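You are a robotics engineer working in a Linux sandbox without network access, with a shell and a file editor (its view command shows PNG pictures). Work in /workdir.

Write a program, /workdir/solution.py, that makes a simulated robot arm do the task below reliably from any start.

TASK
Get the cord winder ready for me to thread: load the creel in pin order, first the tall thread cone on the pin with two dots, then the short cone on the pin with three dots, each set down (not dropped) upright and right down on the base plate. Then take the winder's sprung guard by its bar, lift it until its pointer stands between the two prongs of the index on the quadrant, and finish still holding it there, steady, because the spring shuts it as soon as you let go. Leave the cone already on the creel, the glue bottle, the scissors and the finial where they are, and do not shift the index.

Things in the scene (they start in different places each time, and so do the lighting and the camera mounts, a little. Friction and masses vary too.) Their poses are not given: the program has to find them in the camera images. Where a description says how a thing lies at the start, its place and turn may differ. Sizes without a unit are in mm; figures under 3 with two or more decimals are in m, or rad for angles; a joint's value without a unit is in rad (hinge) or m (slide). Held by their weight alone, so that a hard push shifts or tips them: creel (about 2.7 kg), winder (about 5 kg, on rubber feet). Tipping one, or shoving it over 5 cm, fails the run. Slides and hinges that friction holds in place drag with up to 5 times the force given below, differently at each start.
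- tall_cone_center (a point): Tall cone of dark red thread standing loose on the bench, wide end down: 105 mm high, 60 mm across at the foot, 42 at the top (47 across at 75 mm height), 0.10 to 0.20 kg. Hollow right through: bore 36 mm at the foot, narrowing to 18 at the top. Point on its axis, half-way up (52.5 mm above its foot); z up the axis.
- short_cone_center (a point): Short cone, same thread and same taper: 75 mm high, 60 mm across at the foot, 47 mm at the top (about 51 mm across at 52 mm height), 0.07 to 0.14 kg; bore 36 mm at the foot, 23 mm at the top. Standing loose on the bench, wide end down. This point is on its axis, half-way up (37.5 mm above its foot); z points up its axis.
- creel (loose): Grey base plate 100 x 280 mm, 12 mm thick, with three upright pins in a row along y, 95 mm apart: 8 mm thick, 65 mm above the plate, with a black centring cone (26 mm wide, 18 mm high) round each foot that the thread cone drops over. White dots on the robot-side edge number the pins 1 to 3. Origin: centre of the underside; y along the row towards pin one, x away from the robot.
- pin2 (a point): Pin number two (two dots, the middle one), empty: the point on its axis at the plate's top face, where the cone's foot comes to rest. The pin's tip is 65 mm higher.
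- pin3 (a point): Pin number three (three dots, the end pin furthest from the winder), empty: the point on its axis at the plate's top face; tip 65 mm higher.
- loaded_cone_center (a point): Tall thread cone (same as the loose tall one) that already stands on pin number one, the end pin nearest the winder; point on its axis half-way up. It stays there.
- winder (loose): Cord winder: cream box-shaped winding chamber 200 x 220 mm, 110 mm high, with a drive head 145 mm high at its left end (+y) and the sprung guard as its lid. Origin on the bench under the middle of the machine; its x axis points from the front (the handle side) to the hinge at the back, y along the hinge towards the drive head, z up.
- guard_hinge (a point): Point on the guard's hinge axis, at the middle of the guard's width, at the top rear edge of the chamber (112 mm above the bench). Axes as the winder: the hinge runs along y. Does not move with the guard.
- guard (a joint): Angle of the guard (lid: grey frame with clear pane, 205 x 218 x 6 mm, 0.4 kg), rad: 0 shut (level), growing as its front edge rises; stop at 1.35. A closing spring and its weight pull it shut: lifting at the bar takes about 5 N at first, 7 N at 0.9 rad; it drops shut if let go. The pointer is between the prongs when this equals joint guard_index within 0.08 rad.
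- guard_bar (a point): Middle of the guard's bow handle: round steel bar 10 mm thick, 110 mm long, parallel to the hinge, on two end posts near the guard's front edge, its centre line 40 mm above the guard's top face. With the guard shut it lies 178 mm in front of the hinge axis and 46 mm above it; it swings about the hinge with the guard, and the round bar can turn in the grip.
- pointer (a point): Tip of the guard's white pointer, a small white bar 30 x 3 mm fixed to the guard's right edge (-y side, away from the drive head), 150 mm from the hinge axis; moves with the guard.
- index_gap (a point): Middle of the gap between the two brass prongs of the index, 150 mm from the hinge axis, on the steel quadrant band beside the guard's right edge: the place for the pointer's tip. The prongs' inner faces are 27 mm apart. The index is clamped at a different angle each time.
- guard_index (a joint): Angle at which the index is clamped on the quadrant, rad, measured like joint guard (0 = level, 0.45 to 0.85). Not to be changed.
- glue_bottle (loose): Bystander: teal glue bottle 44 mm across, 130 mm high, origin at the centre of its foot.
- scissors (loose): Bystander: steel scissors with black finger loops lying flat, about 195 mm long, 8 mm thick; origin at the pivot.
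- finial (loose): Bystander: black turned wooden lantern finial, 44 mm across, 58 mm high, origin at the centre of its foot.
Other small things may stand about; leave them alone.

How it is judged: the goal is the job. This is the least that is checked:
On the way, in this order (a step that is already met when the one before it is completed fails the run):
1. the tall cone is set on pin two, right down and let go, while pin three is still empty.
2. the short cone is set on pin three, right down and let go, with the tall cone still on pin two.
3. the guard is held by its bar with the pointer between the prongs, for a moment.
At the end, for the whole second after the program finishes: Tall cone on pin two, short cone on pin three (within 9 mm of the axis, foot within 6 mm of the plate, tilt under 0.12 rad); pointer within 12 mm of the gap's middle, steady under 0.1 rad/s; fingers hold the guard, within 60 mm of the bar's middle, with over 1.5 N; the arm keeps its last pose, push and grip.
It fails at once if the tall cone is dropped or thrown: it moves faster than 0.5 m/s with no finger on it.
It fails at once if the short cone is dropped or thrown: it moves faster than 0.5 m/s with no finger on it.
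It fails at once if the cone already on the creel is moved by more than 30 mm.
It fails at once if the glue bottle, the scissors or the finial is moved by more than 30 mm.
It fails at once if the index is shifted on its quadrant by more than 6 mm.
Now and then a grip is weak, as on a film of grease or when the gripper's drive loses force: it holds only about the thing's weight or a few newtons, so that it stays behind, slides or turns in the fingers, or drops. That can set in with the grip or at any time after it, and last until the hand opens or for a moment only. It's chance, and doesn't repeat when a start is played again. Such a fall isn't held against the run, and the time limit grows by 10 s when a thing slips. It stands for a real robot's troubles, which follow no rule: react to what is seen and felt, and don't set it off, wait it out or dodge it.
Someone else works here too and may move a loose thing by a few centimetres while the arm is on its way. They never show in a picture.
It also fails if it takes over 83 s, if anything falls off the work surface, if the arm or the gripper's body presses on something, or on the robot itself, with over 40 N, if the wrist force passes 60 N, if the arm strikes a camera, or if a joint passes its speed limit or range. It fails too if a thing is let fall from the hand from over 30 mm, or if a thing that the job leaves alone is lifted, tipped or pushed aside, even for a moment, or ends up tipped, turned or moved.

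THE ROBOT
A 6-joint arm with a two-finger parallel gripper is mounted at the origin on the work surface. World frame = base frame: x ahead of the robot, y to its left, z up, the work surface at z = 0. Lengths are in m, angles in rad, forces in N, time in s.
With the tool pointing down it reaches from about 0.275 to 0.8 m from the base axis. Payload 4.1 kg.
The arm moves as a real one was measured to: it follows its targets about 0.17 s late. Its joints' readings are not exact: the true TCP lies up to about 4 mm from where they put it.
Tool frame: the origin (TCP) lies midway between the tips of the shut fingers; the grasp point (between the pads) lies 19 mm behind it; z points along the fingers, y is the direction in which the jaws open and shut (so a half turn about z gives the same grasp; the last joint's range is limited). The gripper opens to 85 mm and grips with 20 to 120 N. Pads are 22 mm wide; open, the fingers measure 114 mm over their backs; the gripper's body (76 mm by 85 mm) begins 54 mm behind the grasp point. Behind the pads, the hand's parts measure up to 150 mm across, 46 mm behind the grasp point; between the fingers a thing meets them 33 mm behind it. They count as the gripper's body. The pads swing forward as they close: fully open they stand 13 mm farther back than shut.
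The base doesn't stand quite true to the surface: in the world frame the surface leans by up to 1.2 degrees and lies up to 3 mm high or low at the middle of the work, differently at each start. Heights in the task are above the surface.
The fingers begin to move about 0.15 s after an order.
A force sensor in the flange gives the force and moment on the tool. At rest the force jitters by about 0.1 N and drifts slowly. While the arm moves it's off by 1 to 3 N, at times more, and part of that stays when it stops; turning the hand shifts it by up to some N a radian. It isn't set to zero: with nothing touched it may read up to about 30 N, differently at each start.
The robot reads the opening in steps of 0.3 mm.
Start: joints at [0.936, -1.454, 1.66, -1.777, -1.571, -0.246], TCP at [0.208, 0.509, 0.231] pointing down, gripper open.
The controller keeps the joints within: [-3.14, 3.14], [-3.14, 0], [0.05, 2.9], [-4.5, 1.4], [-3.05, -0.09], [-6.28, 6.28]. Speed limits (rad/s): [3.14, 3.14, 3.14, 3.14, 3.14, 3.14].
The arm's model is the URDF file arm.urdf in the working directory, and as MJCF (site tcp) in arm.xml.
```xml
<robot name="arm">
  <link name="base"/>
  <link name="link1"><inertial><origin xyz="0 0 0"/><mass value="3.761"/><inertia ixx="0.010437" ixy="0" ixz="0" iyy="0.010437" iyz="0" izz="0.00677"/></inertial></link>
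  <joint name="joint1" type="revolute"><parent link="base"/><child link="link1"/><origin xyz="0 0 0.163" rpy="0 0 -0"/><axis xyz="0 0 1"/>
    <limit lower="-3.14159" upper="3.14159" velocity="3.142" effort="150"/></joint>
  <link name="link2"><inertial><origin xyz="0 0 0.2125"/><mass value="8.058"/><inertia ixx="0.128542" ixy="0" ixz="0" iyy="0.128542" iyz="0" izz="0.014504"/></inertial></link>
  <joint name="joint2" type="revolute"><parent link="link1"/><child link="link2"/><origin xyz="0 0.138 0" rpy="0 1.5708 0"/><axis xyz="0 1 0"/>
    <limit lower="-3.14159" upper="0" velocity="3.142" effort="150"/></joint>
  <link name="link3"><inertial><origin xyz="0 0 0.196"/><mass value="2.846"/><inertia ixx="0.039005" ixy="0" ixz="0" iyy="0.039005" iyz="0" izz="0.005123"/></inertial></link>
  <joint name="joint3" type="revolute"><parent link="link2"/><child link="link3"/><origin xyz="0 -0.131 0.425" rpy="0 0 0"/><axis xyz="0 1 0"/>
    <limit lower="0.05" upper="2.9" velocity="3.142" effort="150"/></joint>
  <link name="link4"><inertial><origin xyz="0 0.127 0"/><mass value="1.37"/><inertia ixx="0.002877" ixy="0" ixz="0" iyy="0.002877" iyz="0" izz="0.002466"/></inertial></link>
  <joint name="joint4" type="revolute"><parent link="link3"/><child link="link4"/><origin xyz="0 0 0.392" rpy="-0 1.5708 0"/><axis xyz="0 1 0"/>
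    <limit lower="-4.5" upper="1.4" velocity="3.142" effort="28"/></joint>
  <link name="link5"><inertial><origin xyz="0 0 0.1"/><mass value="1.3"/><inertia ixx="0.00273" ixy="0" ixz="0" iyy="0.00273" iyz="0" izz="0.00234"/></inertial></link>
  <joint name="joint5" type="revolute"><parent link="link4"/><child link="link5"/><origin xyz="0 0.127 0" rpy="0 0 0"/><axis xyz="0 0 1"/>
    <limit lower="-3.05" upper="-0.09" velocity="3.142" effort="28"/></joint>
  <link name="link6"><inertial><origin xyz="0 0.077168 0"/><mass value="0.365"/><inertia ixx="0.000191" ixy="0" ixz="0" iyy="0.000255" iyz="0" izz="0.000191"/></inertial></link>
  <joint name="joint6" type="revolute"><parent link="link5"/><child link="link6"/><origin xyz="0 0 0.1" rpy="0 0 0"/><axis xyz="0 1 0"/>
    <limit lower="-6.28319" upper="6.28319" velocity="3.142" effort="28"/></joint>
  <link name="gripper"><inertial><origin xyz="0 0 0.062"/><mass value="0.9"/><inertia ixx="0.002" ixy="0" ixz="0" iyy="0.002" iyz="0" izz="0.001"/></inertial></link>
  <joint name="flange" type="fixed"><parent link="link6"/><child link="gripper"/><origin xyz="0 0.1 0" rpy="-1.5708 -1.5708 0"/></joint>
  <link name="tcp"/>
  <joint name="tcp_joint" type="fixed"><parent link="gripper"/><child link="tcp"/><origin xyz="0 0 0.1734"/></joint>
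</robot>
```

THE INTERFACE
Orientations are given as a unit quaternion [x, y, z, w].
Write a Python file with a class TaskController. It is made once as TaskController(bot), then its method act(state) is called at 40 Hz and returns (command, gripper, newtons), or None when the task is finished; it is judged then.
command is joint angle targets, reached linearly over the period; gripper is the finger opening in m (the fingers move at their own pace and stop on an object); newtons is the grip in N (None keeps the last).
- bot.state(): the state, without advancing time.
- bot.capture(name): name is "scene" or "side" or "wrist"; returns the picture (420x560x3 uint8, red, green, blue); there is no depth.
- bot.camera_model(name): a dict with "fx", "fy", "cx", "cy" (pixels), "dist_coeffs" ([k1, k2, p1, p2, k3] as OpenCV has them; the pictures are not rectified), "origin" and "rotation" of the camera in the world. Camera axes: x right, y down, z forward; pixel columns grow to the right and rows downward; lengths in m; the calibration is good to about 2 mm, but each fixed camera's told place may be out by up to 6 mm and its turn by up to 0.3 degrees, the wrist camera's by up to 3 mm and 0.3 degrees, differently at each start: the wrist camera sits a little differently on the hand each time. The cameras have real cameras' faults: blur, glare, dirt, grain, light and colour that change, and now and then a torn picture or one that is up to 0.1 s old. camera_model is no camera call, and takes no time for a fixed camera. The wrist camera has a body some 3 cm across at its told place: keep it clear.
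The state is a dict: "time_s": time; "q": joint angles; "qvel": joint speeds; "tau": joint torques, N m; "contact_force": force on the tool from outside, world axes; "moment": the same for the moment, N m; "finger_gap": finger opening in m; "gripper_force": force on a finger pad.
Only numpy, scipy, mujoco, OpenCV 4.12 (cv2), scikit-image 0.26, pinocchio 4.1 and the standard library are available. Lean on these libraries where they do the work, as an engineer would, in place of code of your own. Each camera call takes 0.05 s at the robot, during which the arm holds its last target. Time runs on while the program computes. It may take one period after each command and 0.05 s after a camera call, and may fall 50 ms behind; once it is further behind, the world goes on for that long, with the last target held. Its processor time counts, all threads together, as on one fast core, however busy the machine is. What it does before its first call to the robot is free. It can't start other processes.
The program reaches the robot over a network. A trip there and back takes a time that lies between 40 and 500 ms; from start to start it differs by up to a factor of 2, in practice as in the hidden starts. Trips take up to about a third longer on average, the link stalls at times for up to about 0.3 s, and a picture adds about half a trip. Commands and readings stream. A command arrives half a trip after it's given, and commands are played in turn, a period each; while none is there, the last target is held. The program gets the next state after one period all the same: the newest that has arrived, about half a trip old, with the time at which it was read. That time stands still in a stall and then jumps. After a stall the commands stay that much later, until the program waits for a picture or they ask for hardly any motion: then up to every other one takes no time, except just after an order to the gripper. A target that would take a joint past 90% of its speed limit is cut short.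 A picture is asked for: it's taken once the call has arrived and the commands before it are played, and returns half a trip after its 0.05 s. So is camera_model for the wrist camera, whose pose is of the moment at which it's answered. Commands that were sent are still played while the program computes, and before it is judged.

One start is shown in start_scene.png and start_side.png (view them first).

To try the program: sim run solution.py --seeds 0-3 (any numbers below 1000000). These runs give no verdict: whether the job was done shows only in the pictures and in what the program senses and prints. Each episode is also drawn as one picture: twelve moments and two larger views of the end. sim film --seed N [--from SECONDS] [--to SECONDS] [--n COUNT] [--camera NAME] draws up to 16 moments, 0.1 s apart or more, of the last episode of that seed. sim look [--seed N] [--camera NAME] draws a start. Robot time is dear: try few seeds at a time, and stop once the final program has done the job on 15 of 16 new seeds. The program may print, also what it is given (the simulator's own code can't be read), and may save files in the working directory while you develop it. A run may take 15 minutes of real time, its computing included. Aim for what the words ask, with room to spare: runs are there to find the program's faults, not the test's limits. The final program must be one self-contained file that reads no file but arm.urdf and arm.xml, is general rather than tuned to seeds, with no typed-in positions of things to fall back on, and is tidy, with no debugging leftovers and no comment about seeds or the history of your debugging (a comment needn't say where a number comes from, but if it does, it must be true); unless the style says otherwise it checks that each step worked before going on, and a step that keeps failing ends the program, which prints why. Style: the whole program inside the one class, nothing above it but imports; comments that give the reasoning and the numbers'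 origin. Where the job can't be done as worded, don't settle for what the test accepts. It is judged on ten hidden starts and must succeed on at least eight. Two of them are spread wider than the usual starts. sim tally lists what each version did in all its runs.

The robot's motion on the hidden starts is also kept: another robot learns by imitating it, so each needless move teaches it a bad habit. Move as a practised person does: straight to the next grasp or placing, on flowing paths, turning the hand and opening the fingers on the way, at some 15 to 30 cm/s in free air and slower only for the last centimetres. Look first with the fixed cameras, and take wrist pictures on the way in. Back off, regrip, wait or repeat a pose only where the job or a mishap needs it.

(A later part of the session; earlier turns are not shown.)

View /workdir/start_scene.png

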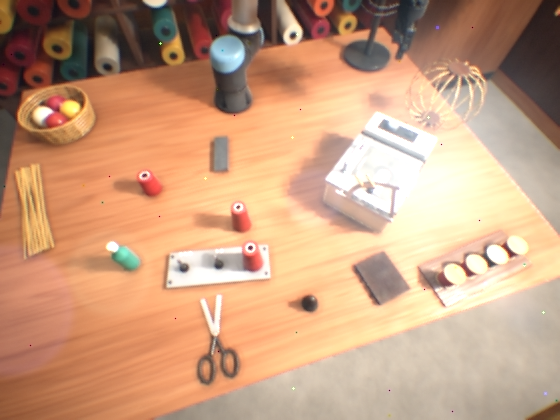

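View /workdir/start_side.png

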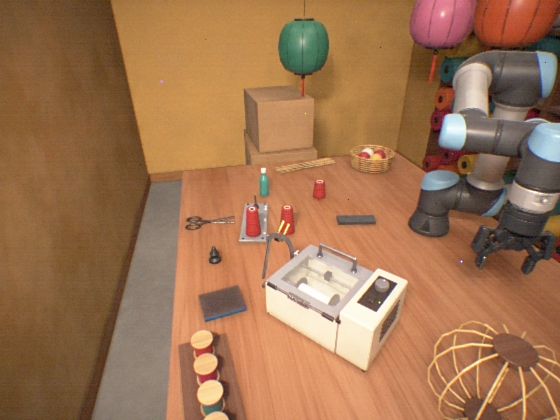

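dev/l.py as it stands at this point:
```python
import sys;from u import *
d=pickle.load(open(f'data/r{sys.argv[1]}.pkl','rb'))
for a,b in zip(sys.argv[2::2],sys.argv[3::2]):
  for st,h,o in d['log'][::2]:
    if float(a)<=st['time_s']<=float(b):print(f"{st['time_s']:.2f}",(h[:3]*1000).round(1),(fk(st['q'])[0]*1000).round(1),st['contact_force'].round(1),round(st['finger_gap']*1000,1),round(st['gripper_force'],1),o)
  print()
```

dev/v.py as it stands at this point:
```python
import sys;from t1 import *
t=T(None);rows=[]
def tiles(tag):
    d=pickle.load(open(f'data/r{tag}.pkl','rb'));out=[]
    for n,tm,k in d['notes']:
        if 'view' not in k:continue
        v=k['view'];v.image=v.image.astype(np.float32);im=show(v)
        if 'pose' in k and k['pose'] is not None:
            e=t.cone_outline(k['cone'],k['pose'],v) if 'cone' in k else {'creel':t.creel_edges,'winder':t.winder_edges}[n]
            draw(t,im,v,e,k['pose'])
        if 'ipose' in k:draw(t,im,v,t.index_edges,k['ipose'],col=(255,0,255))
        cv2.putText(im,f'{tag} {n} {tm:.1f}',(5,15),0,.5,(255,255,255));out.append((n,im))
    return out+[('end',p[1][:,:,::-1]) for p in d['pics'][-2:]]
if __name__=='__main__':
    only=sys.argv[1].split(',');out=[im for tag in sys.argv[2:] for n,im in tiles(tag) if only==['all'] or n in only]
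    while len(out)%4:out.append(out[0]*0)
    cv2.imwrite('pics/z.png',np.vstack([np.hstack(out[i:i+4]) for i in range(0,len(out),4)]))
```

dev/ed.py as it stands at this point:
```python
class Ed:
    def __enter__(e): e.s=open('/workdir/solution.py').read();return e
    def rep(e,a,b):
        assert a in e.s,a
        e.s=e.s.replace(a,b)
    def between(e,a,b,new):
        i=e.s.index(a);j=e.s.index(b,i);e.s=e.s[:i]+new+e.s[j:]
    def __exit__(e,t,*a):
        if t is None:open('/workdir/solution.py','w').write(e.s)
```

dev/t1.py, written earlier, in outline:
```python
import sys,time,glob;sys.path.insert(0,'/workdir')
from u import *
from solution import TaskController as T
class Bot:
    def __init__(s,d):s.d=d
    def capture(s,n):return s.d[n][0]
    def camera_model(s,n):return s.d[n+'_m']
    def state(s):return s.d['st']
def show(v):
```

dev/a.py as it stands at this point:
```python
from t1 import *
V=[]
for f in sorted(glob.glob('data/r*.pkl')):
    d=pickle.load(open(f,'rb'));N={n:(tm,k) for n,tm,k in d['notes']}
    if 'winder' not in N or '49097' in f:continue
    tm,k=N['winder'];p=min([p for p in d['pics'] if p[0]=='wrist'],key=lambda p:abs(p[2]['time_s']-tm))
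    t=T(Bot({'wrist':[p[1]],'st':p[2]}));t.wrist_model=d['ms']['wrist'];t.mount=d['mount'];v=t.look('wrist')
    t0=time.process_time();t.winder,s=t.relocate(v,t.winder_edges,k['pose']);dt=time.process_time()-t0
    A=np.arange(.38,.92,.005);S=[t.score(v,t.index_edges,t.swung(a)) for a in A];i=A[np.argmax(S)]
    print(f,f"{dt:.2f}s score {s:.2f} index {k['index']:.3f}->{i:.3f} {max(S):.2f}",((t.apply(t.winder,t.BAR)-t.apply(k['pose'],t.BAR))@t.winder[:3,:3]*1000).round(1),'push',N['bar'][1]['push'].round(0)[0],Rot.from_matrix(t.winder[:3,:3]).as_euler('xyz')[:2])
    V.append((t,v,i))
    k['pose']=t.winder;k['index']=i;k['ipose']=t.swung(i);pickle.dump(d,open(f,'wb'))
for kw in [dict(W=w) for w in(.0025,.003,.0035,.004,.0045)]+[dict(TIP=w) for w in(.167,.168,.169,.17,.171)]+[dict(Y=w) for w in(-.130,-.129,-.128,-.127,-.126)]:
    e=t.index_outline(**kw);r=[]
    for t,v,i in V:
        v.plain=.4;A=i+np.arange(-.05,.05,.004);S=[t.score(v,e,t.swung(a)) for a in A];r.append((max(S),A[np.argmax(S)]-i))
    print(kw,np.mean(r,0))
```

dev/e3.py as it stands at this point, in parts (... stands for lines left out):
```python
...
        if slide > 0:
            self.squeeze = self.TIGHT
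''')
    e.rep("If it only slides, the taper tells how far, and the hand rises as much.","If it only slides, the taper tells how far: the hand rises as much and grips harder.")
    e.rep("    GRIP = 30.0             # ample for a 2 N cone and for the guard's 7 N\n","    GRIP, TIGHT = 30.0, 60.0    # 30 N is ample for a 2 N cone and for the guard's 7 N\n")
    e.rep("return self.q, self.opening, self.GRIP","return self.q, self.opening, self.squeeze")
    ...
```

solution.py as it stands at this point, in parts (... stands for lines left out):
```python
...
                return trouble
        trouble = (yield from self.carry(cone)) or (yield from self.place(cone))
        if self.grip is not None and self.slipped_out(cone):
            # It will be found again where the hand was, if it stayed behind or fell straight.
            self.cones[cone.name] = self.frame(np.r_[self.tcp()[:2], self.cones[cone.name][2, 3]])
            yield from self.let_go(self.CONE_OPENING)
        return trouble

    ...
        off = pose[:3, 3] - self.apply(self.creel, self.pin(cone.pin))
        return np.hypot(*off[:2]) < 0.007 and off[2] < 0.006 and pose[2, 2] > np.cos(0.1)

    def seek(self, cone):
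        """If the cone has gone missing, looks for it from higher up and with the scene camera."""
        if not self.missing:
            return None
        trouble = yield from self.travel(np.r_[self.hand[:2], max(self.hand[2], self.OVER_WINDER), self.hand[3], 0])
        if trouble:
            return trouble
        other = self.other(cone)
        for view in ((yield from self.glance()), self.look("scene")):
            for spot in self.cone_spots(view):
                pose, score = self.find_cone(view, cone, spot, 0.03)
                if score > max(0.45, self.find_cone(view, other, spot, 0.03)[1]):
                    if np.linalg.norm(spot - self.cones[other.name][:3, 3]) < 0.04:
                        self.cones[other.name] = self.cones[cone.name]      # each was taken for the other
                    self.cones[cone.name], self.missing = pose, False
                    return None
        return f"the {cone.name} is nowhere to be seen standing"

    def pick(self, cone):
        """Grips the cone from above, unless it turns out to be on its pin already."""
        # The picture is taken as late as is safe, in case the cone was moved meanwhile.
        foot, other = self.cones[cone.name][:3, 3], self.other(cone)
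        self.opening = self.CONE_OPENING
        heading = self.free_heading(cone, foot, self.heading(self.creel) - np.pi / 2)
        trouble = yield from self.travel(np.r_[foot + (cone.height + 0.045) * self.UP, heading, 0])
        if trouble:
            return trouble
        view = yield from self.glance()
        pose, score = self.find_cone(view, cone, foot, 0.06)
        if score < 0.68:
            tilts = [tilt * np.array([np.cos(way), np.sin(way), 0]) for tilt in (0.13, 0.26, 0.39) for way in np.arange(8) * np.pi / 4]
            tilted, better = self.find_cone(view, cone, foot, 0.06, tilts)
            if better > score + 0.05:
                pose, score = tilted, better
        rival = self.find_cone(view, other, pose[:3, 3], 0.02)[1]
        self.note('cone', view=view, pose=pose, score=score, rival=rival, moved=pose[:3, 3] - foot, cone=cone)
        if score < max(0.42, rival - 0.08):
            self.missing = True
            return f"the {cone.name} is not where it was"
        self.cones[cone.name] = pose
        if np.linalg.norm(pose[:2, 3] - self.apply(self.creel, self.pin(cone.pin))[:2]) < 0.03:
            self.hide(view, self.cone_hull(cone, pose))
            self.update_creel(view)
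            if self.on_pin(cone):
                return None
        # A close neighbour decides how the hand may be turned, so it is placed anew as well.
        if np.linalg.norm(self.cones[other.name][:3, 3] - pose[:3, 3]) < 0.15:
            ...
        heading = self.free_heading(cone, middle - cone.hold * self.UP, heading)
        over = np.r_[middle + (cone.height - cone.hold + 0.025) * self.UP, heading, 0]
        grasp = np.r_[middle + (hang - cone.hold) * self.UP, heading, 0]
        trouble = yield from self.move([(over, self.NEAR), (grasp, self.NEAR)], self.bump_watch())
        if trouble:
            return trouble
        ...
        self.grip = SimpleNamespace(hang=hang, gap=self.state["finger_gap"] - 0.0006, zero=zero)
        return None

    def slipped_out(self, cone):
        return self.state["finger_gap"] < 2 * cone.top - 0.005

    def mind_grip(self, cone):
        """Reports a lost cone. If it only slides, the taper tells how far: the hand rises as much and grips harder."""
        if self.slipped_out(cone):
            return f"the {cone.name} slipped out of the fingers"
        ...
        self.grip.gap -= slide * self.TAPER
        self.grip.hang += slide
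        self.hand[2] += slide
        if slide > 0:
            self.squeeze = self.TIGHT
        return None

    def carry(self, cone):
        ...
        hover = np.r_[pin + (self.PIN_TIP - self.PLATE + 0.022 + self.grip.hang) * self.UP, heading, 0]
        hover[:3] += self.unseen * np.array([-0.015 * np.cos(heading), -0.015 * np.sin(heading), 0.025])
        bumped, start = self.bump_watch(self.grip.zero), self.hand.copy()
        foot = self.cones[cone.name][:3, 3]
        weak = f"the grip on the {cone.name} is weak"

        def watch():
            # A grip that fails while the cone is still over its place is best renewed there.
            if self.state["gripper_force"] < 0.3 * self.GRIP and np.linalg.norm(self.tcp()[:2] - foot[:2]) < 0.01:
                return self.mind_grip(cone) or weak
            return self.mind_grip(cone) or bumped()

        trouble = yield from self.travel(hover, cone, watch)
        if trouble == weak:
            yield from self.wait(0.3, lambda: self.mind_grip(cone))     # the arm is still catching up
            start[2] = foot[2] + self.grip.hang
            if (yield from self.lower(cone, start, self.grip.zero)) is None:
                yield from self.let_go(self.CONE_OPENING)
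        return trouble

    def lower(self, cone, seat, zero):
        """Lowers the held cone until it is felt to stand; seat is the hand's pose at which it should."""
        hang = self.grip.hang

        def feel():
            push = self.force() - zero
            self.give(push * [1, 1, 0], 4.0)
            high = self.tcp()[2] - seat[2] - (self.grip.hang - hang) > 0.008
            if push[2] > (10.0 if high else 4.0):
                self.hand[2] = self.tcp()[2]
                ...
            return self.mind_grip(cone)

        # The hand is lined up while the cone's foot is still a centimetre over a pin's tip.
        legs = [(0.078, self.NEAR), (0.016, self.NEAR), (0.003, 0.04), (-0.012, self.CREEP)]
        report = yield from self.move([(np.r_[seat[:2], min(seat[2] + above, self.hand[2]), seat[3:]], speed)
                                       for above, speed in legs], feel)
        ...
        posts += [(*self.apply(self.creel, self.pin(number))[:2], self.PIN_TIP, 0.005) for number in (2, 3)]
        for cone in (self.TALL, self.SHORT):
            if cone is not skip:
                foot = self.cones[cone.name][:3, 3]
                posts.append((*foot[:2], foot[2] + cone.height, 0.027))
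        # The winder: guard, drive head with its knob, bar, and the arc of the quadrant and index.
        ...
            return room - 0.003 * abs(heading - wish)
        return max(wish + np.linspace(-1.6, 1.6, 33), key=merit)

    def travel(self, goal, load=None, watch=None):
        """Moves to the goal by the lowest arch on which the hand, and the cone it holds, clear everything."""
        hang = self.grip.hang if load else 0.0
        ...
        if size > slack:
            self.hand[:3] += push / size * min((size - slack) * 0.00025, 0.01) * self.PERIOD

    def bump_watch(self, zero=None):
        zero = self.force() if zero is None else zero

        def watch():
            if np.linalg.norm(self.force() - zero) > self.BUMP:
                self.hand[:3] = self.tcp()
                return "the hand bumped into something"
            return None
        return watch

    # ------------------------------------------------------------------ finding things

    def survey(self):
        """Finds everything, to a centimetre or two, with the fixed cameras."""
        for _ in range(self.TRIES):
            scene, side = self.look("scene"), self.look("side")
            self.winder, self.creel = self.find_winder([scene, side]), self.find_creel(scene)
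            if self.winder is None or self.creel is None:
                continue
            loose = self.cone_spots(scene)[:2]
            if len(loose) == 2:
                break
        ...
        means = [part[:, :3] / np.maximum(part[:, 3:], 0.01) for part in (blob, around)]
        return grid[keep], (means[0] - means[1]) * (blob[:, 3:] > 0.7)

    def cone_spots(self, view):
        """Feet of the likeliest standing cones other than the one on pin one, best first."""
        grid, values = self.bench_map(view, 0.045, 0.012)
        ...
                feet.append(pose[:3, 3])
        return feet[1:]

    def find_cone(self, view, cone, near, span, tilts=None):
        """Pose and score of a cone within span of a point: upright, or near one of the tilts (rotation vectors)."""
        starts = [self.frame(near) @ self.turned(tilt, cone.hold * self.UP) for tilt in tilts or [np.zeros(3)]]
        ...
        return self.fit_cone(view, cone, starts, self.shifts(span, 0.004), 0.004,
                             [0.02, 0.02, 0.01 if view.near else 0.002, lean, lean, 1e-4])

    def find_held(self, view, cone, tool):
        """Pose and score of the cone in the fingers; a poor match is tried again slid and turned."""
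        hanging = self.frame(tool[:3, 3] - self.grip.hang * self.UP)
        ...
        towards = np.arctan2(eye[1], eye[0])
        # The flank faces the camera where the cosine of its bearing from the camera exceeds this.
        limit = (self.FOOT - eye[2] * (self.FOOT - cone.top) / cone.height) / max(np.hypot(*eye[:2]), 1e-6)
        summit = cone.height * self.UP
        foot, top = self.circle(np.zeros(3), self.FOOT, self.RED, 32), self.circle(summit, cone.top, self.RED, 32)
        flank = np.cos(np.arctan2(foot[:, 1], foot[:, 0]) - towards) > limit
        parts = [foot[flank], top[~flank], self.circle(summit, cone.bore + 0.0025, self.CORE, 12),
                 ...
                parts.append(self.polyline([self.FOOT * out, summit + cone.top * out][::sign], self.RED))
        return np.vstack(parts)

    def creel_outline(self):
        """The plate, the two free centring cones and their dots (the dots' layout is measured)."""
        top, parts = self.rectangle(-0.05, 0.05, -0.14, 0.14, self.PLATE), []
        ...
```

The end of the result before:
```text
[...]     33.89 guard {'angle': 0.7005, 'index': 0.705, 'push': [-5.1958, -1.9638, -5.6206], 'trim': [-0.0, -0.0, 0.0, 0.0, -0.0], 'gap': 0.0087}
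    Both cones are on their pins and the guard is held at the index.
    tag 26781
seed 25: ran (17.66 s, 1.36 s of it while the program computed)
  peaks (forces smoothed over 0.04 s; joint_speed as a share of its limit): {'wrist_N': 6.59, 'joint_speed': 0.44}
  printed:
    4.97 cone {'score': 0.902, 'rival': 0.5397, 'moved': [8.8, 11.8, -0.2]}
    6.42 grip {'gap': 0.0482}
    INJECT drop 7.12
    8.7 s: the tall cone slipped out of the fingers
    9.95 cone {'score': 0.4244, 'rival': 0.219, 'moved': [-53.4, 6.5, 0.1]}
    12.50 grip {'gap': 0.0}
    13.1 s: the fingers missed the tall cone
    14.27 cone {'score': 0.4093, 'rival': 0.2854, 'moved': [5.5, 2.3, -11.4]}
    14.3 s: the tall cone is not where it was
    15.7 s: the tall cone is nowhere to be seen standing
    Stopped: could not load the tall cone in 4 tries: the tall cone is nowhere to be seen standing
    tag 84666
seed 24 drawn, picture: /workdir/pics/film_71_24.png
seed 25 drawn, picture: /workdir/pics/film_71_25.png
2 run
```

```bash
cd /workdir; python dev/l.py 45095 6.3 7.4; python dev/l.py 84666 7.1 8.7 | cut -c1-110; python dev/v.py all 84666
```

View /workdir/pics/z.png

View /workdir/pics/film_71_25.png

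```text
6.31 [ 483.4 -358.7   60.6] [ 483.4 -358.7   60.7] [-6.   0.4 -0.4] 56.9 0.0 0.0
6.36 [ 483.4 -358.7   60.6] [ 483.4 -358.7   60.7] [-4.1  0.9  2. ] 49.3 2.2 0.0
6.41 [ 483.4 -358.7   60.8] [ 483.6 -358.9   61.1] [-6.5  1.9  4.8] 47.4 30.1 0.0
6.46 [ 483.4 -358.7   61.9] [ 483.6 -358.8   61.1] [-6.3  1.5  5.3] 47.4 30.1 0.0
6.51 [ 483.4 -358.7   65.1] [ 483.6 -358.8   61.1] [-6.2  1.4  5. ] 47.4 30.1 0.0
6.55 [ 483.4 -358.7   71.2] [ 483.6 -358.9   61.1] [-6.1  1.1  4.4] 47.4 30.1 0.0
6.61 [ 483.5 -358.5   80.4] [ 483.5 -358.7   61.2] [-6.   0.4 -1.6] 48.0 17.2 0.0
6.66 [ 483.5 -358.5   80.4] [ 483.3 -358.6   61.9] [-5.7  0.5 -1.1] 54.5 0.0 0.0
6.71 [ 483.5 -358.5   80.4] [ 483.3 -358.5   64.1] [-5.8  0.7 -1. ] 55.8 0.0 0.0
6.76 [ 483.5 -358.5   80.4] [ 483.3 -358.5   68.2] [-5.9  0.9 -1.3] 56.1 0.0 0.0
6.81 [ 483.5 -358.5   80.4] [ 483.5 -358.7   72.7] [-5.5  0.7  0.2] 56.1 0.0 0.0
6.85 [ 483.5 -358.5   80.4] [ 483.6 -358.7   75.5] [-5.4  0.9  0.2] 56.1 0.0 0.0
6.91 [ 483.5 -358.5   80.4] [ 483.6 -358.6   77.9] [-5.4  0.8 -0.5] 56.1 0.0 0.0
6.96 [ 483.5 -358.5   80.3] [ 483.6 -358.6   79. ] [-5.5  1.  -0.5] 56.1 0.0 0.0
7.01 [ 483.5 -358.5   79.9] [ 483.6 -358.5   79.6] [-5.5  1.  -0.7] 56.1 0.0 0.0
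7.04 [ 483.5 -358.5   79. ] [ 483.5 -358.5   79.9] [-5.5  0.7 -0.4] 56.1 0.0 0.0
7.10 [ 483.5 -358.6   77.5] [ 483.5 -358.5   80.1] [-5.6  0.5 -0.5] 56.1 0.0 0.0
7.16 [ 483.4 -358.6   75.6] [ 483.5 -358.5   80.1] [-5.1  0.6 -0.4] 55.6 0.0 0.0
7.21 [ 483.4 -358.6   73.4] [ 483.5 -358.5   79.9] [-5.3  0.7 -0.4] 49.1 0.0 0.0
7.26 [ 483.4 -358.6   79.9] [ 483.8 -358.9   79.9] [-7.8  3.1 14.4] 44.4 29.1 0.0
7.31 [ 483.9 -359.2   79.6] [ 483.9 -359.2   79.6] [-14.1  10.9  46.2] 43.6 58.9 0.0

7.14 [ 517.6 -292.1  127.6] [ 477.6 -342.1  108.3] [ 0.5 -3.8 -2. ] 48.0 31.0 0.0
7.20 [ 526.1 -281.7  131.7] [ 486.3 -331.4  112.4] [ 1.5 -3.7 -1.2] 48.0 31.0 0.0
7.22 [ 534.5 -271.3  135.8] [ 490.2 -326.5  114.3] [ 2.1 -3.8 -1.1] 48.0 31.0 0.0
7.22 [ 542.9 -260.9  139.9] [ 490.2 -326.5  114.3] [ 2.1 -3.8 -1.1] 48.0 31.0 0.0
7.22 [ 551.4 -250.6  144. ] [ 490.2 -326.5  114.3] [ 2.1 -3.8 -1.1] 48.0 31.0 0.0
7.22 [ 559.8 -240.2  148.2] [ 490.2 -326.5  114.3] [ 2.1 -3.8 -1.1] 48.0 31.0 0.0
7.44 [ 568.2 -229.8  152.2] [ 520.3 -289.6  128.8] [ 1.7 -1.9  0.5] 59.6 0.0 0.0
7.49 [ 576.7 -219.3  156. ] [ 522.9 -286.1  130.1] [ 0.7 -2.6  0.5] 59.9 0.0 0.0
7.55 [ 585.2 -208.8  159.3] [ 526.1 -281.8  131.7] [ 0.1 -4.1 -0.4] 59.9 0.0 0.0
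7.59 [ 593.8 -198.2  161.7] [ 530.  -277.1  133.5] [ 0.2 -3.9 -0.5] 59.9 0.0 0.0
7.64 [ 602.5 -187.5  163.1] [ 536.  -269.8  136.4] [ 0.9 -3.3 -0.5] 59.9 0.0 0.0
7.69 [ 611.2 -176.7  163.8] [ 543.1 -261.3  139.8] [ 1.  -3.7 -0.8] 59.9 0.0 0.0
7.74 [ 620.  -165.9  164. ] [ 550.8 -252.   143.6] [ 0.  -3.2 -0.5] 59.9 0.0 0.0
7.79 [ 628.5 -155.5  163.7] [ 558.8 -242.2  147.4] [ 0.7 -3.2  0.2] 59.9 0.0 0.0
7.85 [ 636.  -146.2  163. ] [ 568.5 -230.5  151.8] [ 0.6 -3.4 -0.2] 56.4 0.0 0.0
7.89 [ 641.9 -138.9  161.8] [ 575.5 -221.9  154.7] [ 1.  -3.6  0.6] 50.4 0.0 0.0
7.94 [ 645.8 -134.1  165.5] [ 583.9 -211.5  157.7] [ 0.6 -3.4  1. ] 43.1 0.0 0.0
7.99 [ 647.  -132.7  167.4] [ 592.5 -201.   160.1] [ 1.2 -2.3  0.8] 35.5 0.0 0.078
8.04 [ 647.  -132.7  167.4] [ 601.2 -190.4  161.7] [ 1.8 -3.5  1.1] 27.9 0.0 0.078
8.09 [ 647.  -132.7  167.4] [ 609.8 -179.7  162.7] [ 2.  -3.   0.8] 20.6 0.0 0.078
8.14 [ 647.  -132.7  167.4] [ 618.3 -169.2  163.1] [ 1.8 -2.6  0.4] 13.0 0.0 0.078
8.19 [ 647.  -132.7  167.4] [ 626.1 -159.4  163. ] [ 1.5 -2.9  0.3] 5.4 0.0 0.078
8.24 [ 647.  -132.7  167.4] [ 632.9 -150.7  163.1] [ 2.2 -2.6  0.2] 0.3 0.0 0.078
8.28 [ 647.  -132.7  167.4] [ 637.5 -144.8  163.9] [ 2.3 -2.   0.6] 0.0 0.0 0.078
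8.28 [ 647.  -132.7  167.4] [ 637.5 -144.8  163.9] [ 2.3 -2.   0.6] 0.0 0.0 0.078
8.28 [ 647.  -132.7  167.4] [ 637.5 -144.8  163.9] [ 2.3 -2.   0.6] 0.0 0.0 0.078
8.28 [ 647.  -132.7  167.4] [ 637.5 -144.8  163.9] [ 2.3 -2.   0.6] 0.0 0.0 0.078
8.28 [ 647.  -132.7  167.4] [ 637.5 -144.8  163.9] [ 2.3 -2.   0.6] 0.0 0.0 0.078
8.54 [ 647.  -132.7  167.4] [ 646.5 -133.3  167.1] [ 1.  -3.   0.3] 24.7 0.0 0.078
8.59 [ 647.  -132.7  167.4] [ 646.7 -133.   167.2] [ 0.9 -2.8  0.2] 32.0 0.0 0.078
8.64 [ 647.  -132.7  167.4] [ 646.8 -132.9  167.3] [ 0.8 -3.1  0.5] 39.6 0.0 0.078
8.69 [ 647.  -132.7  167.4] [ 646.9 -132.8  167.3] [ 0.9 -3.   0.2] 46.9 0.0 0.078
```

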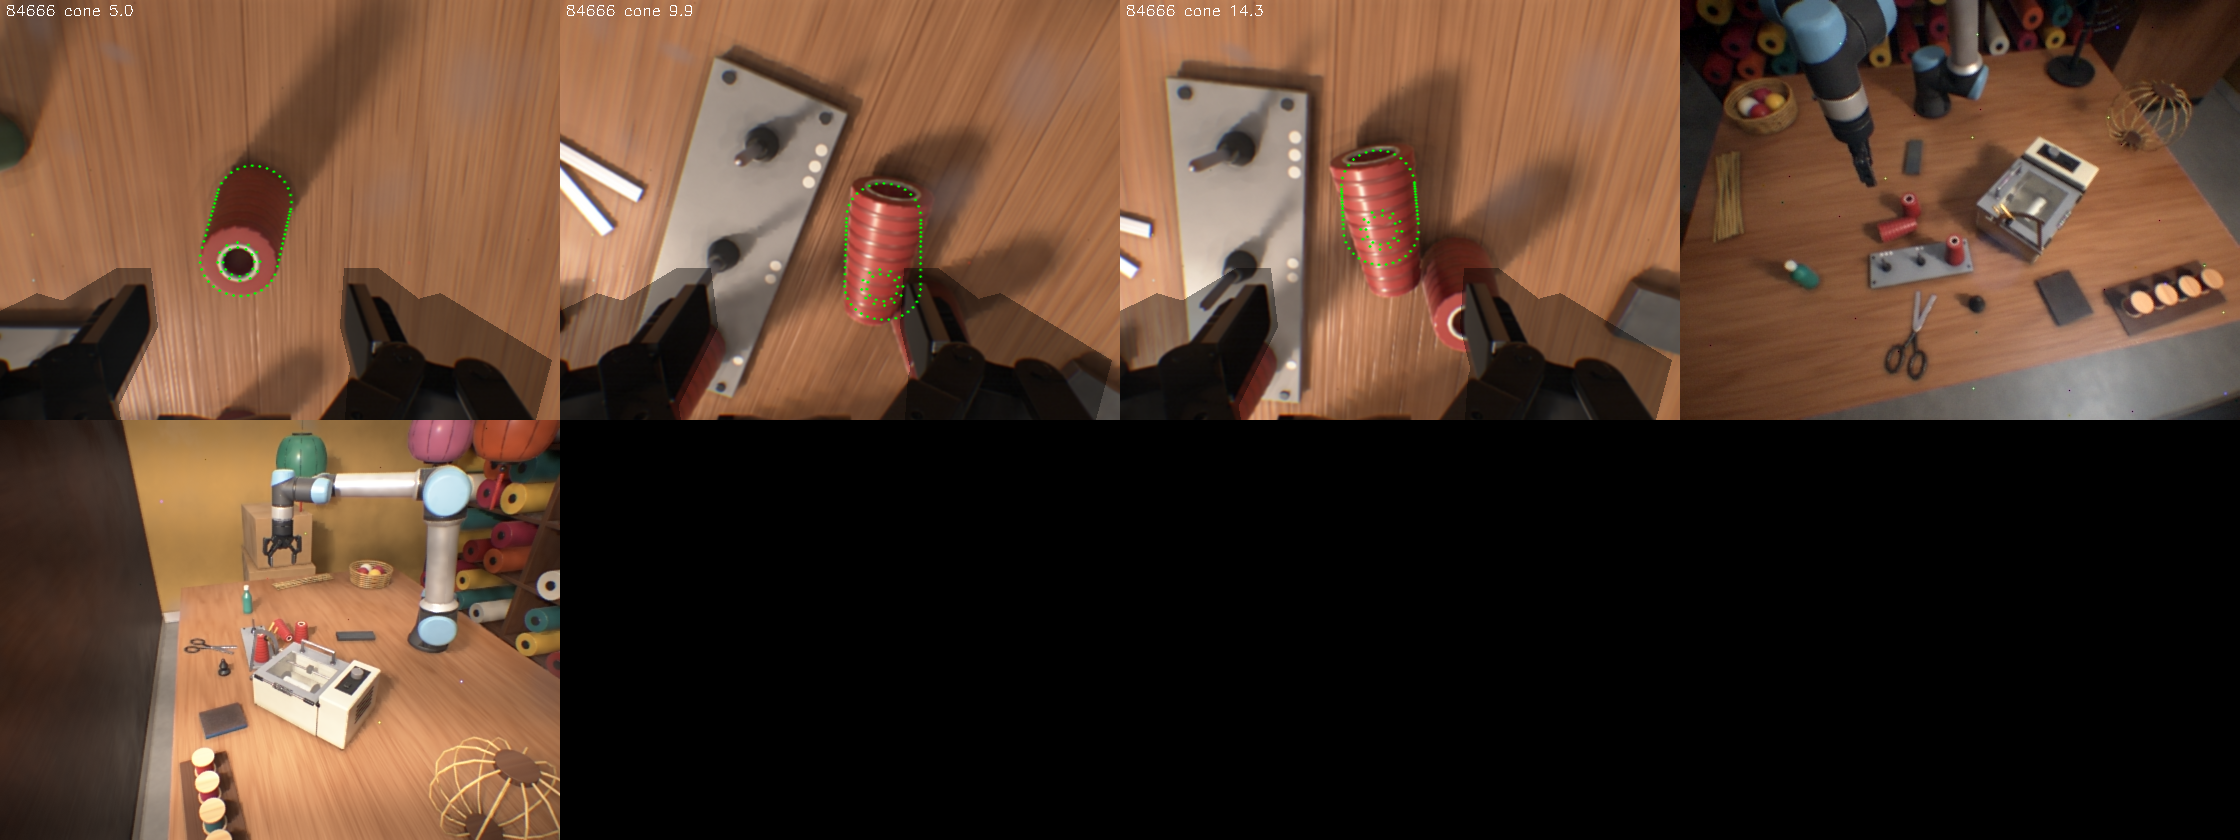

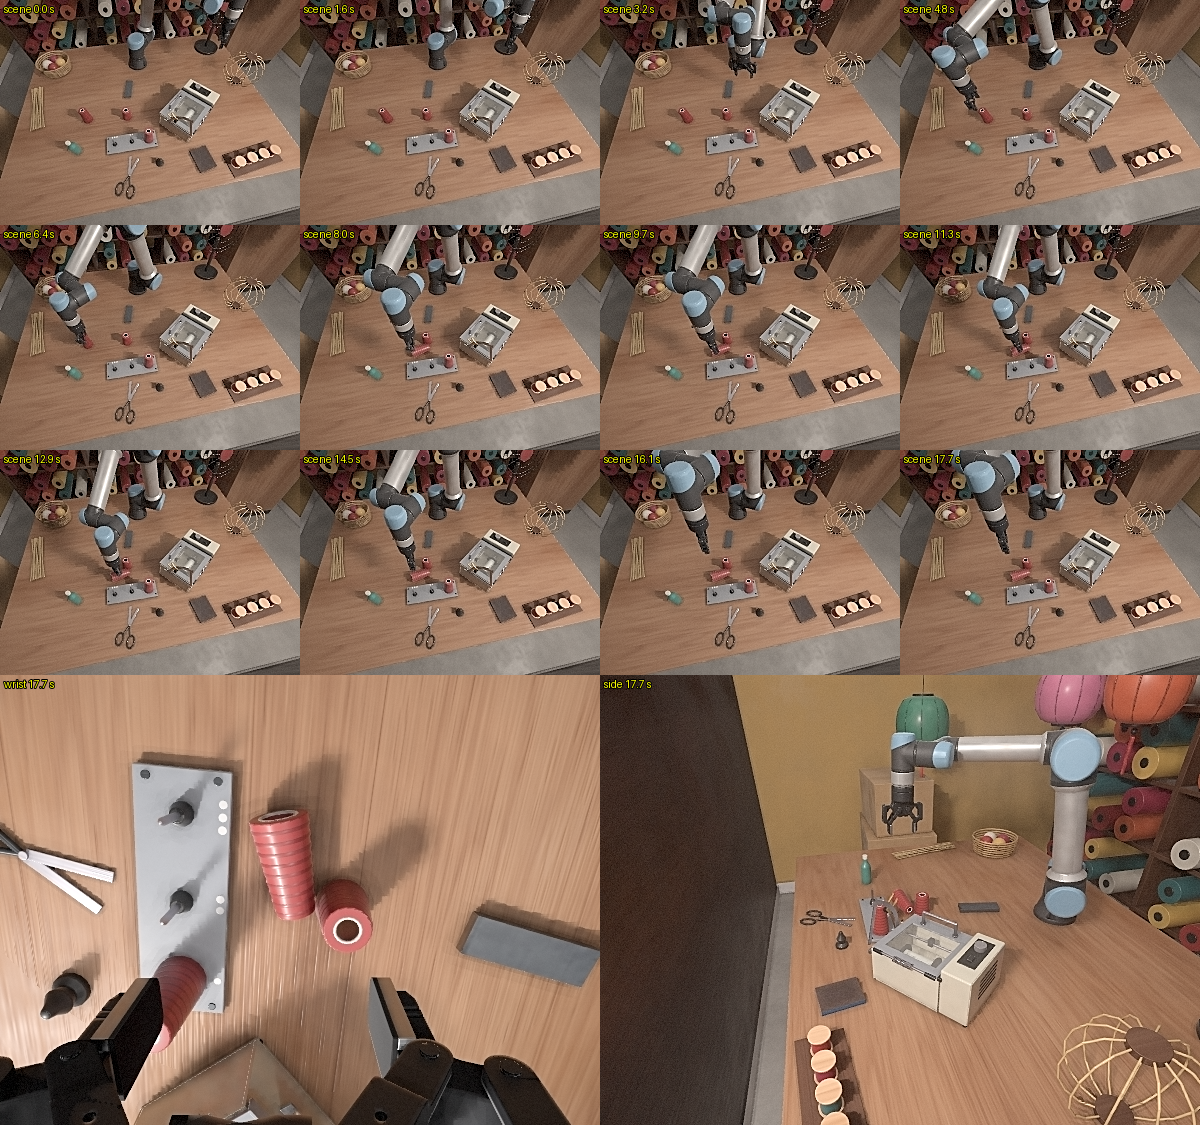

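```bash
cd /workdir; cat > dev/e9.py <<'E'
from ed import Ed
with Ed() as e:
    e.rep("TRIES = 4","TRIES = 6")
    e.rep('''            # It will be found again where the hand was, if it stayed behind or fell straight.
            self.cones[cone.name] = self.frame(np.r_[self.tcp()[:2], self.cones[cone.name][2, 3]])
''','''            # Unless it simply stayed behind, it may be anywhere near.
            self.missing = np.linalg.norm(self.tcp()[:2] - self.cones[cone.name][:2, 3]) > 0.04
''')
    e.between("    def seek(self","        self.cones[cone.name] = pose\n        if np.linalg.norm(pose[:2, 3]",'''    def seek(self, cone):
        """If the cone has gone missing, looks for it from higher up and with the scene camera."""
        if not self.missing:
            return None
        self.opening = self.CONE_OPENING
        spot = self.hand[:2] + (self.cones[cone.name][:2, 3] - self.hand[:2]) * min(0.5 * self.unseen, 1)
        trouble = yield from self.travel(np.r_[spot, self.OVER_WINDER + 0.03 * self.unseen, self.hand[3], 0])
        if trouble:
            return trouble
        other, loaded = self.other(cone), self.apply(self.creel, self.pin(1))
        for camera in ("wrist", "scene"):
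            view = (yield from self.glance()) if camera == "wrist" else self.look(camera)
            for peak in self.red_peaks(view, 4):
                pose, score = self.find_cone_anyhow(view, cone, peak, 0.04)
                self.note('seek', view=view, pose=pose, score=score, cone=cone, up=pose[2, 2])
                if np.linalg.norm(pose[:3, 3] - loaded) > 0.03 and score > max(0.55, self.find_cone(view, other, peak, 0.04)[1]):
                    if pose[2, 2] > 0.9 and np.linalg.norm(pose[:3, 3] - self.cones[other.name][:3, 3]) < 0.03:
                        self.cones[other.name] = self.cones[cone.name]      # each was taken for the other
                    self.cones[cone.name], self.missing, self.unseen = pose, False, 0
                    return None
        self.unseen += 1
        return f"the {cone.name} is nowhere to be seen"

    def pick(self, cone):
        """Grips the cone from above, unless it turns out to be on its pin already, or to have fallen over."""
        known, other = self.cones[cone.name], self.other(cone)
        if known[2, 2] > 0.7:
            foot = known[:3, 3]
            heading = self.free_heading(cone, foot, self.heading(self.creel) - np.pi / 2)
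        else:
            foot = self.apply(known, cone.height / 2 * self.UP) - self.FOOT * self.UP
            heading = self.nearest_turn(np.arctan2(known[1, 2], known[0, 2]))
        # The picture is taken as late as is safe, in case the cone was moved meanwhile.
        self.opening = self.CONE_OPENING
        trouble = yield from self.travel(np.r_[foot + (cone.height + 0.045) * self.UP, heading, 0])
        if trouble:
            return trouble
        view = yield from self.glance()
        pose, score = self.find_cone_anyhow(view, cone, foot, 0.06)
        rival = self.find_cone(view, other, pose[:3, 3], 0.02)[1]
        self.note('cone', view=view, pose=pose, score=score, rival=rival, moved=pose[:3, 3] - foot, cone=cone, up=pose[2, 2])
        if score < max(0.45, rival - 0.08):
            self.missing = True
            return f"the {cone.name} is not where it was"
''')
    e.rep('''        self.cones[cone.name] = pose
        if np.linalg.norm(pose[:2, 3]''','''        self.cones[cone.name] = pose
        if pose[2, 2] < 0.7:
            return (yield from self.stand_up(cone)) or f"the {cone.name} had fallen over and was stood up again"
        if np.linalg.norm(pose[:2, 3]''')
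    e.between("        trouble = yield from self.move([(over, self.NEAR), (grasp, self.NEAR)]","    def slipped_out(",'''        return (yield from self.take(cone, over, grasp, hang))

    def take(self, cone, over, grasp, hang):
        """Goes down by way of one pose to another and shuts the fingers on the cone."""
        trouble = yield from self.move([(over, self.NEAR), (grasp, self.NEAR)], self.bump_watch())
        if trouble:
            return trouble
        zero = self.force()
        yield from self.close()
        self.note('grip', gap=self.state["finger_gap"])
        if not 2 * cone.top < self.state["finger_gap"] < 2 * self.FOOT + 0.004:
            yield from self.let_go(self.CONE_OPENING)
            return f"the fingers missed the {cone.name}"
        # hang is how far the cone reaches below the TCP. The gap is noted less two steps of its
        # reading, so that only a real slide takes it lower.
        self.grip = SimpleNamespace(hang=hang, gap=self.state["finger_gap"] - 0.0006, zero=zero)
        return None

    def stand_up(self, cone):
        """Grips a fallen cone across its middle, turns it upright with the hand and stands it on free bench."""
        pose = self.cones[cone.name]
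        hold, lean = 0.6 * cone.height, -0.26       # leaning 15 degrees now spares the hand lying quite level later
        heading = self.nearest_turn(np.arctan2(pose[1, 2], pose[0, 2]))
        turn = self.orientation(heading, lean)
        # The fingertips reach just past the cone's axis, so that the palm stays clear of its side.
        grasp = np.r_[self.apply(pose, hold * self.UP) + 0.011 * turn[:, 2], heading, lean]
        bench = pose[2, 3] - self.FOOT
        self.opening = 0.072
        trouble = yield from self.take(cone, np.r_[grasp[:3] + 0.1 * self.UP, heading, lean], grasp, hold)
        if trouble:
            return trouble
        axis, foot = turn.T @ pose[:3, 2], turn.T @ (pose[:3, 3] - grasp[:3])
        lean = np.arctan2(axis[0], -axis[2])
        spot, heading = self.free_lane(cone, lean)
        turn = self.orientation(heading, lean)
        seat = np.r_[np.r_[spot, bench] - turn @ foot, heading, lean]
        # At 0.25 m the cone swings clear of all but the quadrant.
        report = yield from self.move([(np.r_[grasp[:2], 0.25, grasp[3:]], self.FREE), (np.r_[seat[:2], 0.25, seat[3:]], self.NEAR),
                                       (np.r_[seat[:2], seat[2] + 0.04, seat[3:]], self.NEAR)], lambda: self.mind_grip(cone))
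        if report is None:
            yield from self.wait(0.3, lambda: self.mind_grip(cone))
            seat[2] += self.grip.hang - hold
            report = yield from self.lower(cone, seat, self.force(), doubt=0.008)
        yield from self.let_go(self.CONE_OPENING)
        self.cones[cone.name], self.missing = self.frame(np.r_[spot, bench]), report is not None
        back = self.hand[:3] - 0.05 * turn[:, 2]
        yield from self.move([(np.r_[back, self.hand[3:]], self.NEAR), (np.r_[back[:2], 0.2, self.hand[3:]], self.FREE),
                              (np.r_[spot, 0.2, self.hand[3], 0], self.FREE)])
        return report

''')
    e.rep('''        if slide > 0:
            self.squeeze = self.TIGHT
''','')
    e.rep("the taper tells how far: the hand rises as much and grips harder.","the taper tells how far, and the hand rises as much.")
    e.between("        def watch():\n            # A grip that fails","    def lower(",'''        def watch():
            report = self.mind_grip(cone) or bumped()
            if np.linalg.norm(self.tcp()[:2] - foot[:2]) < 0.01:
                # A grip that fails while the cone is still over its place is best renewed there.
                return report or (weak if self.state["gripper_force"] < 0.3 * self.GRIP else None)
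            if self.grip.hang > hang + 0.002:
                self.squeeze = self.TIGHT
            return report

        trouble = yield from self.travel(hover, cone, watch)
        if trouble == weak:
            yield from self.wait(0.3, lambda: self.mind_grip(cone))     # the arm is still catching up
            start[2] = foot[2] + self.grip.hang
            yield from self.lower(cone, start, self.grip.zero, doubt=0.003)
            yield from self.let_go(self.CONE_OPENING)
        return trouble

''')
    e.rep("        foot = self.cones[cone.name][:3, 3]\n        weak =","        foot, hang = self.cones[cone.name][:3, 3], self.grip.hang\n        weak =")
    e.rep('''    def lower(self, cone, seat, zero):
        """Lowers the held cone until it is felt to stand; seat is the hand's pose at which it should."""''','''    def lower(self, cone, seat, zero, doubt=0.0):
        """Lowers the held cone until it is felt to stand, as it should with the hand at seat, give or take doubt."""''')
    e.rep("(self.grip.hang - hang) > 0.008","(self.grip.hang - hang) > 0.008 + doubt")
    e.rep("(0.016, self.NEAR), (0.003, 0.04), (-0.012, self.CREEP)]","(0.016 + doubt, self.NEAR), (0.003 + doubt, 0.04), (-0.012 - doubt, self.CREEP)]")
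    e.between("    def bump_watch(","    # -----",'''    def bump_watch(self, zero=None):
        """A watch that reports a push from outside, and eases the hand off it."""
        zero = self.force() if zero is None else zero
        limit = max(self.BUMP, np.linalg.norm(self.force() - zero) + 10)

        def watch():
            push = self.force() - zero
            if np.linalg.norm(push) < limit:
                return None
            self.hand[:3] = self.tcp() + 0.003 * push / np.linalg.norm(push)
            return "the hand bumped into something"
        return watch

''')
    e.rep("    def travel(self",'''    def nearest_turn(self, heading):
        return self.hand[3] + (heading - self.hand[3] + np.pi) % (2 * np.pi) - np.pi

    def free_lane(self, cone, lean):
        """A near spot on the bench, and a heading, at which the nearly level hand can stand a cone.

        The hand points across the arm's reach: along it, the wrist would hit the bench or be out of reach.
        """
        posts, options = self.obstacles(cone), []
        for radius in (0.36, 0.40, 0.44, 0.48):
            for bearing in np.arange(-1.0, 0.3, 0.1):
                spot = radius * np.array([np.cos(bearing), np.sin(bearing)])
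                for side in (1, -1):
                    # The wrist, 0.26 m behind, lies on a line square to the arm's plane.
                    heading = self.nearest_turn(bearing + side * np.pi / 2 - side * 0.35)
                    lane = spot - np.linspace(0, 0.32, 9)[:, None] * self.orientation(heading, lean)[:2, 2]
                    room = (np.linalg.norm(lane[:, None] - posts[:, :2], axis=2) - posts[:, 3]).min()
                    # The arm's joint 6 has room for a turn either way of its start, not much more.
                    cost = 0.03 * np.linalg.norm(spot - self.hand[:2]) + 0.005 * abs(heading - self.hand[3])
                    options.append((min(room, 0.13) - cost, spot, heading))
        return max(options, key=lambda option: option[0])[1:]

    def travel(self''')
    e.rep("                    # The arm's joint 6 has room for a turn either way of its start, not much more.\n","")
    e.rep("                    # The wrist, 0.26 m behind, lies on a line square to the arm's plane.\n","")
    e.between("    def cone_spots(","        feet = [",'''    def red_peaks(self, view, count):
        """Points on the bench under the reddest blobs."""
        grid, values = self.bench_map(view, 0.045, 0.012)
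        redness, peaks = values[:, 1], []
        for _ in range(count):
            peak = grid[np.argmax(redness)]
            redness[np.linalg.norm(grid - peak, axis=1) < 0.05] = -np.inf
            peaks.append(peak * [1, 1, 0])
        return peaks

    def loose_cones(self, view):
        """Feet of the likeliest standing cones other than the one on pin one, best first."""
        spots = [self.find_cone(view, cone, peak, 0.028) for peak in self.red_peaks(view, 8) for cone in (self.TALL, self.SHORT)]
''')
    e.rep("self.cone_spots(scene)","self.loose_cones(scene)")
    e.between("    def find_cone(self","    def find_held(",'''    def find_cone(self, view, cone, near, span):
        """Pose and score of an upright cone within span of a point."""
        # From afar a cone's size says nothing about its height, so it is kept on the bench.
        return self.fit_cone(view, cone, [self.frame(near)], self.shifts(span, 0.004), 0.004,
                             [0.02, 0.02, 0.01 if view.near else 0.002, 0.008, 0.008, 1e-4])

    def find_cone_anyhow(self, view, cone, near, span):
        """As find_cone, but a poor match is tried again tilted and lying; those must do clearly better."""
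        upright = self.find_cone(view, cone, near, span)
        if upright[1] > 0.68:
            return upright
        ways = [np.array([np.cos(angle), np.sin(angle), 0]) for angle in np.arange(24) * np.pi / 12]
        middle, radius = cone.height / 2 * self.UP, (self.FOOT + cone.top) / 2
        tilted = [self.frame(near) @ self.turned(tilt * way, middle) for tilt in (0.13, 0.26, 0.39) for way in ways[::3]]
        lying = [self.frame(near + radius * self.UP - middle) @ self.turned((np.pi + self.TAPER) / 2 * way, middle) for way in ways]
        tilted, lying = (self.fit_cone(view, cone, starts, self.shifts(span, 0.005), 0.005, [0.02, 0.02, 0.005, lean, lean, 0.2])
                         for starts, lean in ((tilted, 0.1), (lying, 0.03)))
        return max(zip((upright, tilted, lying), (0, 0.06, 0.2)), key=lambda fit: fit[0][1] - fit[1])[0]

''')
    e.between("        summit = cone.height * self.UP\n        foot, top","    def creel_outline(",'''        summit, parts = cone.height * self.UP, []
        # A rim is part of the silhouette where just one of its two faces, flank and end, is seen.
        for centre, radius, end_seen, sign in ((0 * summit, self.FOOT, eye[2] < 0, -1), (summit, cone.top, eye[2] > cone.height, 1)):
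            rim = self.circle(centre, radius, self.RED, 32)
            rim[:, 3:6] *= sign if end_seen else -sign
            parts.append(rim[(np.cos(np.arctan2(rim[:, 1], rim[:, 0]) - towards) > limit) != end_seen])
        if abs(limit) < 1:
            for sign in (1, -1):
                bearing = towards + sign * np.arccos(limit)
                out = np.array([np.cos(bearing), np.sin(bearing), 0])
                parts.append(self.polyline([self.FOOT * out, summit + cone.top * out][::sign], self.RED))
        if eye[2] - cone.height > 0.4 * np.linalg.norm(eye - summit):
            parts += [self.circle(summit, cone.bore + 0.0025, self.CORE, 12), self.circle(summit, cone.bore - 0.0004, self.DARK, 12)]
        edges = np.vstack(parts)
        edges[:, 9:] = eye - edges[:, :3]
        return edges

''')
E
python dev/e9.py; sed -i 's/cone_spots/loose_cones/' dev/t2.py; sed -i 's/pose,s=t.find_cone(v,k\[.cone.\],ref\[:3,3\]+off,.06)/pose,s=t.find_cone_anyhow(v,k["cone"],ref[:3,3]+off,.06)/; s/in(.49097.,.45944.)/in("49097","45944","84666","26781")/' dev/t3.py; OMP_NUM_THREADS=1 python dev/t3.py | grep -E "'cone'"
cat > dev/a.py <<'E'
from t1 import *
# joint ranges and wrist heights for the level hand
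t=T(None);t.squeeze=30
q0=np.array([0.936,-1.454,1.66,-1.777,-1.571,-0.246])
for side in(1,-1):
  for off in(-.35,0,.35):
    for r in(.36,.48):
        b=-.5;t.q=q0.copy();h0=np.array([.208,.509,.231,1.18,0]);h1=np.array([r*np.cos(b),r*np.sin(b),.25,b+side*(np.pi/2-off),0]);h2=h1+[0,0,0,0,1.39];h3=h2-[0,0,.205,0,0];mx=0
        for a,c in((h0,h1),(h1,h2),(h2,h3)):
            for h in np.linspace(a,c,60):
                t.hand=h;q=t.q.copy();t.command();mx=max(mx,abs(t.q-q).max()*(a is not h0))
        t.forward(t.q);print(side,off,r,t.q.round(2),'step',round(mx,3),'wrist1',(t.data.xpos[5]).round(2),'elbowside',t.data.xpos[4].round(2),'w2',t.data.xpos[6].round(2))
E
python dev/a.py
```

```text
('cone', 'clean') 41 xy90 0.2 z90 0.4 score min 0.77 med 0.87 margin 0.14 bad []
('cone', 'glare') 41 xy90 0.7 z90 1.5 score min 0.36 med 0.63 margin 0.06 bad [[13.32, 2.9, 0.8]]
('cone', 'noise') 41 xy90 1.7 z90 2.5 score min 0.48 med 0.63 margin -0.09 bad [[93.8, 7.29, 0.64]]
('cone', 'over') 41 xy90 0.7 z90 2.2 score min 0.59 med 0.85 margin -0.21 bad [[9.1, 5.21, 0.2]]
('cone', 'veil') 41 xy90 1.3 z90 2.5 score min 0.48 med 0.60 margin -0.05 bad [[13.01, 2.78, 0.73], [92.85, 3.41, 0.72], [21.11, 6.41, 0.69]]
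1 -0.35 0.36 [-1.27 -0.95  1.88 -1.14 -1.13 -3.06] step 0.018 wrist1 [ 0.27 -0.42  0.19] elbowside [ 0.15 -0.46  0.19] w2 [ 0.28 -0.44  0.09]
1 -0.35 0.48 [-1.13 -0.77  1.53 -0.97 -0.99 -3.02] step 0.021 wrist1 [ 0.37 -0.48  0.19] elbowside [ 0.26 -0.53  0.19] w2 [ 0.38 -0.5   0.09]
1 0 0.36 [-1.44 -1.05  2.1  -1.27 -0.96 -3.01] step 0.022 wrist1 [ 0.18 -0.39  0.19] elbowside [ 0.06 -0.4   0.19] w2 [ 0.19 -0.41  0.09]
1 0 0.48 [-1.26 -0.9   1.8  -1.16 -0.77 -2.95] step 0.024 wrist1 [ 0.28 -0.44  0.19] elbowside [ 0.16 -0.48  0.19] w2 [ 0.29 -0.47  0.09]
1 0.35 0.36 [-1.63 -1.16  2.34 -1.43 -0.8  -2.96] step 0.024 wrist1 [ 0.12 -0.32  0.19] elbowside [-0.01 -0.32  0.19] w2 [ 0.11 -0.35  0.09]
1 0.35 0.48 [-1.37 -1.04  2.09 -1.41 -0.55 -2.84] step 0.038 wrist1 [ 0.21 -0.37  0.19] elbowside [ 0.09 -0.4   0.19] w2 [ 0.22 -0.41  0.09]
-1 -0.35 0.36 [-0.25 -0.96  1.92 -1.27 -2.52  2.88] step 0.033 wrist1 [0.49 0.01 0.19] elbowside [ 0.46 -0.11  0.19] w2 [0.52 0.   0.09]
-1 -0.35 0.48 [-0.3  -0.79  1.57 -1.12 -2.57  2.86] step 0.037 wrist1 [ 0.59 -0.04  0.19] elbowside [ 0.55 -0.16  0.19] w2 [ 0.62 -0.05  0.09]
-1 0 0.36 [-0.16 -1.06  2.17 -1.62 -2.76  2.67] step 0.054 wrist1 [0.4  0.07 0.18] elbowside [ 0.38 -0.05  0.18] w2 [0.44 0.06 0.09]
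-1 0 0.48 [-0.24 -0.92  1.9  -1.59 -2.82  2.56] step 0.062 wrist1 [0.49 0.02 0.18] elbowside [ 0.46 -0.1   0.18] w2 [0.55 0.01 0.09]
-1 0.35 0.36 [-0.12 -0.93  2.53 -2.98 -2.96  1.76] step 0.038 wrist1 [0.26 0.1  0.11] elbowside [ 0.24 -0.02  0.11] w2 [0.36 0.09 0.09]
-1 0.35 0.48 [-0.22 -0.74  2.22 -3.4  -2.95  1.22] step 0.053 wrist1 [0.37 0.06 0.06] elbowside [ 0.34 -0.07  0.06] w2 [0.46 0.04 0.09]
```

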